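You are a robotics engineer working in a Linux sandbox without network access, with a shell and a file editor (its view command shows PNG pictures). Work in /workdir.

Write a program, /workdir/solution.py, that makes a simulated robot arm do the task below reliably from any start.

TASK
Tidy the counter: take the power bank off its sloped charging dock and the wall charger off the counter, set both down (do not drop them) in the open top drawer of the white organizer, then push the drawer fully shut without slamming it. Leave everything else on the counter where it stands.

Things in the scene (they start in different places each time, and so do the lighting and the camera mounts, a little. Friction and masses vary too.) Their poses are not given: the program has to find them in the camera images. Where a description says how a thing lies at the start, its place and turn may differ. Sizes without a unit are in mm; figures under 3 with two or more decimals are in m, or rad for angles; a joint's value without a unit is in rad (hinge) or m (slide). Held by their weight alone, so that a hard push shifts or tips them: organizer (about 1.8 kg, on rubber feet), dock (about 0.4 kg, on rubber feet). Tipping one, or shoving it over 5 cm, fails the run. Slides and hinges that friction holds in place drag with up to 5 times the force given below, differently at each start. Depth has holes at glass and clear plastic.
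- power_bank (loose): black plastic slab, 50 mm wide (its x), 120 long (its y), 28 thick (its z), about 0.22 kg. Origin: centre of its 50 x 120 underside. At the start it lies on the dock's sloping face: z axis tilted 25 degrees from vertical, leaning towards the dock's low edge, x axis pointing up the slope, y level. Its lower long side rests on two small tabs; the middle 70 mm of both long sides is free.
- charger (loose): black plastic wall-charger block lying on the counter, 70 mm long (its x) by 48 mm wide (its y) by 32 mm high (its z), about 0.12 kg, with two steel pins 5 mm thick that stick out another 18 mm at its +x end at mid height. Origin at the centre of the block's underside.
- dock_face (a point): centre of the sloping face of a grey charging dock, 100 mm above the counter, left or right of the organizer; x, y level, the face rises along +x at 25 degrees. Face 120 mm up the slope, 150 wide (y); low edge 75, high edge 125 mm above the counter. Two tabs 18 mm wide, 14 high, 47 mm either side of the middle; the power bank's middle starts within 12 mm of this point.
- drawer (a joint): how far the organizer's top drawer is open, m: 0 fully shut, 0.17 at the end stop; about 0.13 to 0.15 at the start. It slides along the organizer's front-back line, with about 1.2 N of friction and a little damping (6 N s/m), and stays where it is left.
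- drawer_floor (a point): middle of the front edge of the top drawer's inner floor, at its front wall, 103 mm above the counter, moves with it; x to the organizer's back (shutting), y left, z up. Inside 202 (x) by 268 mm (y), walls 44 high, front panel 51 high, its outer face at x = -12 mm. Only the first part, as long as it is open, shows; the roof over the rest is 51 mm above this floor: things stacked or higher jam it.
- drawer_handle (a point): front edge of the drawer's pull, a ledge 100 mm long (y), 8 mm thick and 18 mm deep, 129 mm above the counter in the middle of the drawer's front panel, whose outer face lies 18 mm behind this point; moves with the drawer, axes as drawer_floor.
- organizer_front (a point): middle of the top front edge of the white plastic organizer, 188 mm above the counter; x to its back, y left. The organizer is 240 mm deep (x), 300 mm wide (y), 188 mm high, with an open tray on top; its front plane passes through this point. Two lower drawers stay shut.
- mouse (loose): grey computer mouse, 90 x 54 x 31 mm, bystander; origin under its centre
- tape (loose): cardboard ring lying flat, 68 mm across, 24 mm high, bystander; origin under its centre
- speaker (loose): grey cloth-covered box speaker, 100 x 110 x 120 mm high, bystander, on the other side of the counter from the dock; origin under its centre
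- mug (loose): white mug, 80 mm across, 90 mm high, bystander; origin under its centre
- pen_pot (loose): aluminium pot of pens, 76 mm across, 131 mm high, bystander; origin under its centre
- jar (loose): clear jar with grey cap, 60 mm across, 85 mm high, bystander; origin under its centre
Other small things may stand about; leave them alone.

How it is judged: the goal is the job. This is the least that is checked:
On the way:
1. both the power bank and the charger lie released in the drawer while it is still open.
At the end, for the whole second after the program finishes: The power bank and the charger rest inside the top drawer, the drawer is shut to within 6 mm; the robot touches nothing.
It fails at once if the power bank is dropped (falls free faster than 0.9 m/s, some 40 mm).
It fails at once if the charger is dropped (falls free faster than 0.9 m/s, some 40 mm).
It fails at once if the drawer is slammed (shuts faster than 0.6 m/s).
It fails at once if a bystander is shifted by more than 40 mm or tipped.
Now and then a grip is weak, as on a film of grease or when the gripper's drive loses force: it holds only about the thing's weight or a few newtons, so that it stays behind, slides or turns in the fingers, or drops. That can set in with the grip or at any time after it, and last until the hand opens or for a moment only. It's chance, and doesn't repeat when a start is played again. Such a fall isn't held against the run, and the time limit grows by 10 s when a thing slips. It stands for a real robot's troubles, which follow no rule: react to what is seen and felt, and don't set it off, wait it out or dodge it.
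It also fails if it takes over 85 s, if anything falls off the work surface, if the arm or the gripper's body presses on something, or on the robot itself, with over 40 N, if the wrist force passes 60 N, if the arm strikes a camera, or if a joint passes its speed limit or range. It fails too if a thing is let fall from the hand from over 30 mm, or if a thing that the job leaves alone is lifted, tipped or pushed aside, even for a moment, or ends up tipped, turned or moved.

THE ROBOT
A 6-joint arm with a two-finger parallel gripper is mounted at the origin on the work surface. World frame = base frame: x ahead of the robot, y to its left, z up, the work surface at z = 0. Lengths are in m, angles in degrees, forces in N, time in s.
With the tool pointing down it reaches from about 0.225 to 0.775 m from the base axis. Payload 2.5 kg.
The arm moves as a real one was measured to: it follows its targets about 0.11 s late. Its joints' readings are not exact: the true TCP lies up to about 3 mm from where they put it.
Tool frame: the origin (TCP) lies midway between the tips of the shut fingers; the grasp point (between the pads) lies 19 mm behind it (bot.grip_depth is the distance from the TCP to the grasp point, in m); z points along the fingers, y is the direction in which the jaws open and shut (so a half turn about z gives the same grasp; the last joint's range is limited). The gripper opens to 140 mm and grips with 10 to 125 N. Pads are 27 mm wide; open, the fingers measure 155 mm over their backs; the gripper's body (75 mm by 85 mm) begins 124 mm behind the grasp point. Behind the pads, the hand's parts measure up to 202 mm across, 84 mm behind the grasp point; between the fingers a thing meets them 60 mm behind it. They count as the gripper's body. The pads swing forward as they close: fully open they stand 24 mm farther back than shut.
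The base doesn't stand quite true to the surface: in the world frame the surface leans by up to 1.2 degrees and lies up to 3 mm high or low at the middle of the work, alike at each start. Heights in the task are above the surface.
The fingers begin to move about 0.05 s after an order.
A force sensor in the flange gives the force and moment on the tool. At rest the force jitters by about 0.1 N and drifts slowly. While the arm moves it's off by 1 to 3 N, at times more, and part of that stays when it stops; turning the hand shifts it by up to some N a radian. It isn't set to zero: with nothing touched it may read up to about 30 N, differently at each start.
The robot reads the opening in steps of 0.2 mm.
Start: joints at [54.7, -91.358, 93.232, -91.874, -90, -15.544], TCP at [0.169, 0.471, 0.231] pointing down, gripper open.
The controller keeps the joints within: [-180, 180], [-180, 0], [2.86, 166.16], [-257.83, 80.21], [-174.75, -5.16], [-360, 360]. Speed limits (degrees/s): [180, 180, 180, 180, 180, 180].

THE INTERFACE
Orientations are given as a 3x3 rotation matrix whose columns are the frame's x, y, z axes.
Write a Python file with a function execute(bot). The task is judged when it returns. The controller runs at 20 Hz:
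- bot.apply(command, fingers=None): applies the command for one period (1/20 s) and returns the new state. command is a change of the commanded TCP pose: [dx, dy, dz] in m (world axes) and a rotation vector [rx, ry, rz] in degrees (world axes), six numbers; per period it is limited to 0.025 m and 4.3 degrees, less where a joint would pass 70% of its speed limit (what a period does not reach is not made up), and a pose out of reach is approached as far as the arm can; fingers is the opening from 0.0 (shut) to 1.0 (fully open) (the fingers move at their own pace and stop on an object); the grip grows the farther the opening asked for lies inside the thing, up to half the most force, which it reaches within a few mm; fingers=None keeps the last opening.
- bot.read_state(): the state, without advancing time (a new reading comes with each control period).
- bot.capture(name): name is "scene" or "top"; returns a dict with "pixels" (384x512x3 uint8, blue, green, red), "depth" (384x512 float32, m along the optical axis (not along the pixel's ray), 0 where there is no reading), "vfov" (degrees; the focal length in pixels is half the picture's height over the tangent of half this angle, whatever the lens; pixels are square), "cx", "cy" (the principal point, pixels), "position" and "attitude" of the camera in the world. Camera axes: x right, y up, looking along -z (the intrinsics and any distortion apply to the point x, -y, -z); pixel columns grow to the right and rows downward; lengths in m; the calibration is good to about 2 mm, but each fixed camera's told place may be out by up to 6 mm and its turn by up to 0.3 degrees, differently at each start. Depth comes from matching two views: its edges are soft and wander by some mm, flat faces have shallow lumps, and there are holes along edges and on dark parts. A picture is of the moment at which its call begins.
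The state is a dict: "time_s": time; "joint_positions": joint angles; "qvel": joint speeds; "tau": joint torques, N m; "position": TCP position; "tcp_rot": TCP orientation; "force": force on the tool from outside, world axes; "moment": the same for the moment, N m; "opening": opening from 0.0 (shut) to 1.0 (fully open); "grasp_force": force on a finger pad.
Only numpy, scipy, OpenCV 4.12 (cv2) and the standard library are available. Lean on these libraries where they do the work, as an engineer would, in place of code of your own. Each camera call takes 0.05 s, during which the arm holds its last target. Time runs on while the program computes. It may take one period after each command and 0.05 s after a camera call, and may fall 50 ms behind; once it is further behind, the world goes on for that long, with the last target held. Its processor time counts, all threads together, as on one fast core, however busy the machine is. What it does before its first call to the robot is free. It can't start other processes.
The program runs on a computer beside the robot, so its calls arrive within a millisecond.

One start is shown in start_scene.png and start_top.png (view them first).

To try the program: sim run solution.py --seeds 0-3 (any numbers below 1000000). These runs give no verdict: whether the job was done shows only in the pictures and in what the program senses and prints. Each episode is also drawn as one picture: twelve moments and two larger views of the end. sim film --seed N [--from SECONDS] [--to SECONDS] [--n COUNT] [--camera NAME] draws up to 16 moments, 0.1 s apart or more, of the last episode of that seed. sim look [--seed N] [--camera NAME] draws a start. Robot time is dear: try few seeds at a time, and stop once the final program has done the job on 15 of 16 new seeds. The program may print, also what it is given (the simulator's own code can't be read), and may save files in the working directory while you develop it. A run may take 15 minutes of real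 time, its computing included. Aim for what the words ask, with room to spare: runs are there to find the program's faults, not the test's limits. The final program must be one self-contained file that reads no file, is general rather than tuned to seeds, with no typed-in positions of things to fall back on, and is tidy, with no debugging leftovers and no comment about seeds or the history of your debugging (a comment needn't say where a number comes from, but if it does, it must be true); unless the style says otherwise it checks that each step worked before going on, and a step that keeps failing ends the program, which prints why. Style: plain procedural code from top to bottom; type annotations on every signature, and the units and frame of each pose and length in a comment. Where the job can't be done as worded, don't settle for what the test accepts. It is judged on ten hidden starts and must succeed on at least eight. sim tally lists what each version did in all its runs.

View /workdir/start_scene.png

View /workdir/start_top.png

```bash
cd /workdir; ls -la; sim --help; sim run --help; sim look --help; sim film --help; nproc; python3 -c "import matplotlib; print(1)"
```

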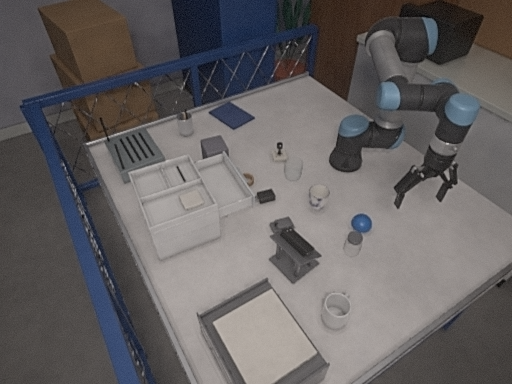

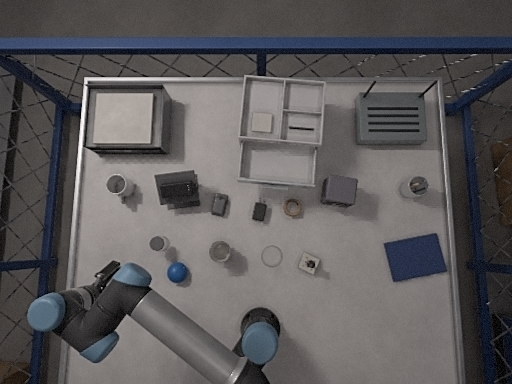

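```text
total 584
drwxr-xr-x  3 agent agent   4096 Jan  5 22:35 .
drwxr-xr-x 23 root  root    4096 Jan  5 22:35 ..
drwxr-xr-x  2 agent agent   4096 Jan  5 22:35 pics
-rw-r--r--  1 agent agent 291804 Jan  1  1970 start_scene.png
-rw-r--r--  1 agent agent 287865 Jan  1  1970 start_top.png
usage: sim [-h] {run,look,film,tally} ...

positional arguments:
  {run,look,film,tally}

options:
  -h, --help            show this help message and exit
usage: sim run [-h] [--seeds SEEDS] [--film] program

positional arguments:
  program

options:
  -h, --help     show this help message and exit
  --seeds SEEDS
  --film
usage: sim look [-h] [--seed SEED] [--camera CAMERA]

options:
  -h, --help       show this help message and exit
  --seed SEED
  --camera CAMERA
usage: sim film [-h] [--seed SEED] [--from START] [--to STOP] [--n N]
                [--camera CAMERA]

options:
  -h, --help       show this help message and exit
  --seed SEED
  --from START
  --to STOP
  --n N
  --camera CAMERA
4
Traceback (most recent call last):
  File "<string>", line 1, in <module>
    import matplotlib; print(1)
    ^^^^^^^^^^^^^^^^^
ModuleNotFoundError: No module named 'matplotlib'
```

```bash
cd /workdir; mkdir -p data; cat > cap.py <<'E'
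import pickle, os, time
def execute(bot):
    d={'top':[bot.capture('top') for _ in range(8)],'scene':[bot.capture('scene') for _ in range(8)],'state':bot.read_state()}
    n=time.time_ns()
    pickle.dump(d,open(f'/workdir/data/c{n}.pkl','wb'))
    print(n,d['state'],bot.grip_depth,[a for a in dir(bot) if a[0]!='_'])
    for k in('top','scene'): print({a:b for a,b in d[k][0].items() if a not in('pixels','depth')})
E
time sim run cap.py --seeds 0-7; ls data pics
```

```text
seed 0: ran (2.1 s)
  peaks (forces smoothed over 0.04 s; joint_speed as a share of its limit): {'wrist_N': 0.02, 'joint_speed': 0.0}
  printed:
    1799188566078508468 {'time_s': 0.8, 'joint_positions': array([ 54.70005152, -91.35812043,  93.23169242, -91.87378245,
           -90.00089801, -15.54480335]), 'qvel': array([ 0.00639883, -0.04413925, -0.02948465, -0.02294248, -0.03174931,
           -0.01615512]), 'tau': array([ 2.83682004e-01, -2.25558101e+01, -2.37456957e+01, -2.64121869e+00,
            8.34013741e-03, -5.07949914e-02]), 'position': array([0.16900629, 0.4705786 , 0.23119886]), 'tcp_rot': array([[ 3.38001234e-01,  9.41145667e-01,  1.49140869e-05],
           [ 9.41145667e-01, -3.38001234e-01, -6.05902690e-06],
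           [-6.61447146e-07,  1.60842868e-05, -1.00000000e+00]]), 'force': array([  4.87674399,   9.37488388, -15.11227474]), 'moment': array([ 0.22785946, -0.29578781, -0.10476292]), 'grasp_force': 0.0, 'opening': 0.9995571428571428} 0.0188 ['PlanningError', 'apply', 'capture', 'grip_depth', 'read_state']
    {'vfov': 57.415509848588115, 'cx': 253.78627743832098, 'cy': 189.70770200476974, 'position': array([0.29406631, 0.01583076, 1.38056242]), 'attitude': array([[-0.00736615,  0.98572059, -0.16822798],
           [-0.99992814, -0.00566973,  0.01056217],
           [ 0.00945754,  0.16829369,  0.98569153]])}
    {'vfov': 55.50824680588179, 'cx': 254.29803890500352, 'cy': 186.86180209002794, 'position': array([0.99737898, 0.88739999, 1.13719719]), 'attitude': array([[-0.86083408, -0.36421053,  0.35540875],
           [ 0.50886528, -0.60981441,  0.60760391],
           [-0.00456237,  0.70390133,  0.71028312]])}
seed 1: ran (2.1 s)
  peaks (forces smoothed over 0.04 s; joint_speed as a share of its limit): {'wrist_N': 0.02, 'joint_speed': 0.0}
  printed:
    1799188565378229850 {'time_s': 0.8, 'joint_positions': array([ 54.70005152, -91.35743288,  93.23169242, -91.87378245,
           -90.00021046, -15.5441158 ]), 'qvel': array([ 0.02385683,  0.00902884, -0.01204451,  0.02348272, -0.01016312,
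           -0.01062028]), 'tau': array([ 2.78162363e-01, -2.25570053e+01, -2.36998863e+01, -2.61528774e+00,
            7.85275978e-03, -6.14460026e-02]), 'position': array([0.1690034 , 0.47058166, 0.23119308]), 'tcp_rot': array([[ 3.38012528e-01,  9.41141611e-01, -1.81385314e-06],
           [ 9.41141611e-01, -3.38012528e-01, -8.91840153e-06],
           [-9.00658386e-06,  1.30743878e-06, -1.00000000e+00]]), 'force': array([ 1.35384284, -9.13903925, -4.00473853]), 'moment': array([-0.11034254,  0.03432599, -0.10884112]), 'grasp_force': 0.0, 'opening': 0.9995571428571428} 0.0188 ['PlanningError', 'apply', 'capture', 'grip_depth', 'read_state']
    {'vfov': 57.415509848588115, 'cx': 253.78627743832098, 'cy': 189.70770200476974, 'position': array([0.27635569, 0.02657293, 1.40136333]), 'attitude': array([[-0.01991114,  0.98421257, -0.17586688],
           [-0.99979609, -0.01900855,  0.00681554],
           [ 0.00336497,  0.17596672,  0.98439036]])}
    {'vfov': 55.50824680588179, 'cx': 254.29803890500352, 'cy': 186.86180209002794, 'position': array([1.00054652, 0.86567605, 1.09902656]), 'attitude': array([[-0.85238979, -0.37499987,  0.3644266 ],
           [ 0.52285476, -0.60138201,  0.60412133],
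           [-0.00738582,  0.70548903,  0.70868235]])}
seed 2: ran (2.15 s, 0.05 s of it while the program computed)
  peaks (forces smoothed over 0.04 s; joint_speed as a share of its limit): {'wrist_N': 0.02, 'joint_speed': 0.0}
  printed:
    1799188565330538506 {'time_s': 0.8, 'joint_positions': array([ 54.70073907, -91.35812043,  93.23169242, -91.87447   ,
           -90.00021046, -15.5441158 ]), 'qvel': array([ 0.0200155 , -0.00375613, -0.0287631 ,  0.00506062, -0.02993735,
           -0.02381753]), 'tau': array([  0.2590656 , -22.57825484, -23.73836365,  -2.70289621,
             0.02538852,  -0.08496889]), 'position': array([0.16899966, 0.47058638, 0.23120006]), 'tcp_rot': array([[ 3.38001234e-01,  9.41145667e-01,  1.20545842e-05],
           [ 9.41145667e-01, -3.38001234e-01,  1.06690578e-05],
           [ 1.41156018e-05,  7.73896500e-06, -1.00000000e+00]]), 'force': array([ -0.61111657,  -3.1899202 , -13.28772609]), 'moment': array([ 0.11587101,  0.18351166, -0.0534561 ]), 'grasp_force': 0.0, 'opening': 0.9995571428571428} 0.0188 ['PlanningError', 'apply', 'capture', 'grip_depth', 'read_state']
    {'vfov': 57.415509848588115, 'cx': 253.78627743832098, 'cy': 189.70770200476974, 'position': array([0.28773331, 0.04357116, 1.40664661]), 'attitude': array([[ 0.01415926,  0.98495635, -0.17222228],
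           [-0.99935232,  0.01963873,  0.03015405],
           [ 0.03308265,  0.17168377,  0.98459648]])}
    {'vfov': 55.50824680588179, 'cx': 254.29803890500352, 'cy': 186.86180209002794, 'position': array([1.01682572, 0.89344214, 1.12310643]), 'attitude': array([[-0.85147027, -0.38660311,  0.35431118],
           [ 0.52347358, -0.58640728,  0.61814393],
           [-0.03120571,  0.71180372,  0.70168488]])}
seed 3: ran (2.1 s)
  peaks (forces smoothed over 0.04 s; joint_speed as a share of its limit): {'wrist_N': 0.02, 'joint_speed': 0.0}
  printed:
    1799188565429505443 {'time_s': 0.8, 'joint_positions': array([ 54.70073907, -91.35743288,  93.23169242, -91.87378245,
           -90.00021046, -15.5441158 ]), 'qvel': array([ 0.02618635,  0.00602701,  0.029381  , -0.00794639, -0.0080996 ,
            0.02467259]), 'tau': array([ 3.19802067e-01, -2.25594464e+01, -2.36969204e+01, -2.63739398e+00,
           -1.07358303e-02, -1.98347637e-02]), 'position': array([0.16899775, 0.47058368, 0.23119308]), 'tcp_rot': array([[ 3.38001234e-01,  9.41145667e-01, -1.81374612e-06],
           [ 9.41145667e-01, -3.38001234e-01, -8.91842329e-06],
           [-9.00658386e-06,  1.30743878e-06, -1.00000000e+00]]), 'force': array([4.6127708 , 0.11646875, 0.86950027]), 'moment': array([ 0.01104039, -0.06674446, -0.03732778]), 'grasp_force': 0.0, 'opening': 0.9995571428571428} 0.0188 ['PlanningError', 'apply', 'capture', 'grip_depth', 'read_state']
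    {'vfov': 57.415509848588115, 'cx': 253.78627743832098, 'cy': 189.70770200476974, 'position': array([0.30075284, 0.02678136, 1.40782037]), 'attitude': array([[ 2.32390112e-02,  9.89192729e-01, -1.44767723e-01],
           [-9.99726619e-01,  2.33671103e-02, -8.15669253e-04],
           [ 2.57594925e-03,  1.44747101e-01,  9.89465331e-01]])}
    {'vfov': 55.50824680588179, 'cx': 254.29803890500352, 'cy': 186.86180209002794, 'position': array([1.01603652, 0.87801222, 1.12449876]), 'attitude': array([[-0.85513325, -0.37705445,  0.35577669],
           [ 0.51806461, -0.59656832,  0.6129562 ],
           [-0.01887276,  0.70847454,  0.70548398]])}
seed 4: ran (2.1 s)
  peaks (forces smoothed over 0.04 s; joint_speed as a share of its limit): {'wrist_N': 0.02, 'joint_speed': 0.0}
  printed:
    1799188574960583659 {'time_s': 0.8, 'joint_positions': array([ 54.70005152, -91.35812043,  93.23169242, -91.87447   ,
           -89.99952291, -15.54480335]), 'qvel': array([ 0.03535665,  0.03717191, -0.02461516, -0.00162283, -0.03865299,
           -0.02944249]), 'tau': array([ 2.24268307e-01, -2.25247621e+01, -2.37348548e+01, -2.61919190e+00,
            4.89538379e-02, -1.76986029e-02]), 'position': array([0.16900194, 0.47058674, 0.23120006]), 'tcp_rot': array([[ 3.38001234e-01,  9.41145667e-01,  2.26105492e-06],
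           [ 9.41145667e-01, -3.38001234e-01,  1.76031958e-05],
           [ 1.73314108e-05, -3.82191986e-06, -1.00000000e+00]]), 'force': array([-11.42397481,  -1.42020453,  -3.12273797]), 'moment': array([ 0.00711288,  0.35641758, -0.12995309]), 'grasp_force': 0.0, 'opening': 0.9995571428571428} 0.0188 ['PlanningError', 'apply', 'capture', 'grip_depth', 'read_state']
    {'vfov': 57.415509848588115, 'cx': 253.78627743832098, 'cy': 189.70770200476974, 'position': array([0.27737806, 0.01349797, 1.40486843]), 'attitude': array([[ 0.01194528,  0.98406268, -0.17742029],
           [-0.99992093,  0.01105842, -0.00598664],
           [-0.00392924,  0.17747777,  0.98411697]])}
    {'vfov': 55.50824680588179, 'cx': 254.29803890500352, 'cy': 186.86180209002794, 'position': array([1.01361248, 0.90309127, 1.12391213]), 'attitude': array([[-0.84480288, -0.38402115,  0.37260683],
           [ 0.5347852 , -0.58295711,  0.61169093],
           [-0.01768845,  0.71602288,  0.69785268]])}
seed 5: ran (2.1 s)
  peaks (forces smoothed over 0.04 s; joint_speed as a share of its limit): {'wrist_N': 0.02, 'joint_speed': 0.0}
  printed:
    1799188575236687937 {'time_s': 0.8, 'joint_positions': array([ 54.70005152, -91.35812043,  93.23169242, -91.87447   ,
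           -89.99952291, -15.54480335]), 'qvel': array([ 0.0236243 ,  0.00475348,  0.02468368,  0.02027616,  0.00773927,
           -0.03043699]), 'tau': array([ 2.64509864e-01, -2.25393930e+01, -2.37102670e+01, -2.66092274e+00,
           -6.06341010e-03, -1.15188166e-02]), 'position': array([0.16900194, 0.47058674, 0.23120006]), 'tcp_rot': array([[ 3.38001234e-01,  9.41145667e-01,  2.26105492e-06],
           [ 9.41145667e-01, -3.38001234e-01,  1.76031958e-05],
           [ 1.73314108e-05, -3.82191986e-06, -1.00000000e+00]]), 'force': array([  1.88251618, -10.85238619,  -2.10308719]), 'moment': array([-0.63995071, -0.20209808,  0.44658606]), 'grasp_force': 0.0, 'opening': 0.9995571428571428} 0.0188 ['PlanningError', 'apply', 'capture', 'grip_depth', 'read_state']
    {'vfov': 57.415509848588115, 'cx': 253.78627743832098, 'cy': 189.70770200476974, 'position': array([0.28639634, 0.0383436 , 1.39242708]), 'attitude': array([[-0.016271  ,  0.98626006, -0.16439695],
           [-0.9996084 , -0.0123017 ,  0.02513396],
           [ 0.02276626,  0.16474153,  0.986074  ]])}
    {'vfov': 55.50824680588179, 'cx': 254.29803890500352, 'cy': 186.86180209002794, 'position': array([1.00384794, 0.87508131, 1.12323281]), 'attitude': array([[-0.87445944, -0.33777489,  0.34817927],
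           [ 0.48506826, -0.61688147,  0.61981129],
           [ 0.00542865,  0.71089055,  0.70328171]])}
seed 6: ran (2.1 s)
  peaks (forces smoothed over 0.04 s; joint_speed as a share of its limit): {'wrist_N': 0.02, 'joint_speed': 0.0}
  printed:
    1799188575221639563 {'time_s': 0.8, 'joint_positions': array([ 54.70005152, -91.35812043,  93.23169242, -91.87378245,
           -90.00021046, -15.5441158 ]), 'qvel': array([ 0.00371477, -0.0509483 , -0.01520877,  0.00609727, -0.02189752,
            0.0141355 ]), 'tau': array([  0.30831768, -22.54107648, -23.75493488,  -2.60987322,
            -0.02584039,  -0.02701983]), 'position': array([0.16900293, 0.47058099, 0.23119886]), 'tcp_rot': array([[ 3.38012528e-01,  9.41141611e-01,  5.12042955e-06],
           [ 9.41141611e-01, -3.38012528e-01,  8.75255791e-07],
           [ 2.55450898e-06,  4.52320189e-06, -1.00000000e+00]]), 'force': array([-4.95114954, 12.35136114,  1.41668626]), 'moment': array([0.32741287, 0.1055911 , 0.08920192]), 'grasp_force': 0.0, 'opening': 0.9995571428571428} 0.0188 ['PlanningError', 'apply', 'capture', 'grip_depth', 'read_state']
    {'vfov': 57.415509848588115, 'cx': 253.78627743832098, 'cy': 189.70770200476974, 'position': array([0.31353708, 0.01236725, 1.39531201]), 'attitude': array([[ 0.01257239,  0.98799527, -0.15397171],
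           [-0.99985211,  0.01422861,  0.00965937],
           [ 0.01173422,  0.15382749,  0.98802804]])}
    {'vfov': 55.50824680588179, 'cx': 254.29803890500352, 'cy': 186.86180209002794, 'position': array([0.99911407, 0.88154123, 1.12980216]), 'attitude': array([[-0.85764774, -0.37340005,  0.35357142],
           [ 0.51408878, -0.60603553,  0.60698736],
           [-0.01237227,  0.70234844,  0.71172579]])}
seed 7: ran (2.1 s)
  peaks (forces smoothed over 0.04 s; joint_speed as a share of its limit): {'wrist_N': 0.02, 'joint_speed': 0.0}
  printed:
    1799188575950166243 {'time_s': 0.8, 'joint_positions': array([ 54.70073907, -91.35812043,  93.23169242, -91.87378245,
           -90.00021046, -15.5441158 ]), 'qvel': array([ 0.02647543, -0.03891108, -0.00511111,  0.00289756,  0.00194489,
           -0.00207772]), 'tau': array([  0.23341729, -22.60242921, -23.68374519,  -2.63005681,
             0.07493587,   0.0254492 ]), 'position': array([0.16899728, 0.47058302, 0.23119886]), 'tcp_rot': array([[ 3.38001234e-01,  9.41145667e-01,  5.12041905e-06],
           [ 9.41145667e-01, -3.38001234e-01,  8.75317236e-07],
           [ 2.55450898e-06,  4.52320189e-06, -1.00000000e+00]]), 'force': array([ 2.67166535, -8.79135759,  0.69817801]), 'moment': array([-0.18683772, -0.07053815,  0.01375536]), 'grasp_force': 0.0, 'opening': 0.9995571428571428} 0.0188 ['PlanningError', 'apply', 'capture', 'grip_depth', 'read_state']
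    {'vfov': 57.415509848588115, 'cx': 253.78627743832098, 'cy': 189.70770200476974, 'position': array([0.27330799, 0.0170165 , 1.38542594]), 'attitude': array([[ 0.02960182,  0.98325926, -0.17979144],
           [-0.99955988,  0.02876886, -0.0072392 ],
           [-0.00194562,  0.17992661,  0.98367811]])}
    {'vfov': 55.50824680588179, 'cx': 254.29803890500352, 'cy': 186.86180209002794, 'position': array([0.99200912, 0.86990278, 1.09824764]), 'attitude': array([[-0.85465151, -0.38084337,  0.35288684],
           [ 0.51836624, -0.58734126,  0.62155184],
           [-0.0294489 ,  0.71413484,  0.69938844]])}
8 run
data:
c1799188565330538506.pkl
c1799188565378229850.pkl
c1799188565429505443.pkl
c1799188566078508468.pkl
c1799188574960583659.pkl
c1799188575221639563.pkl
c1799188575236687937.pkl
c1799188575950166243.pkl

pics:

real	0m20.345s
user	0m0.029s
sys	0m0.000s
```

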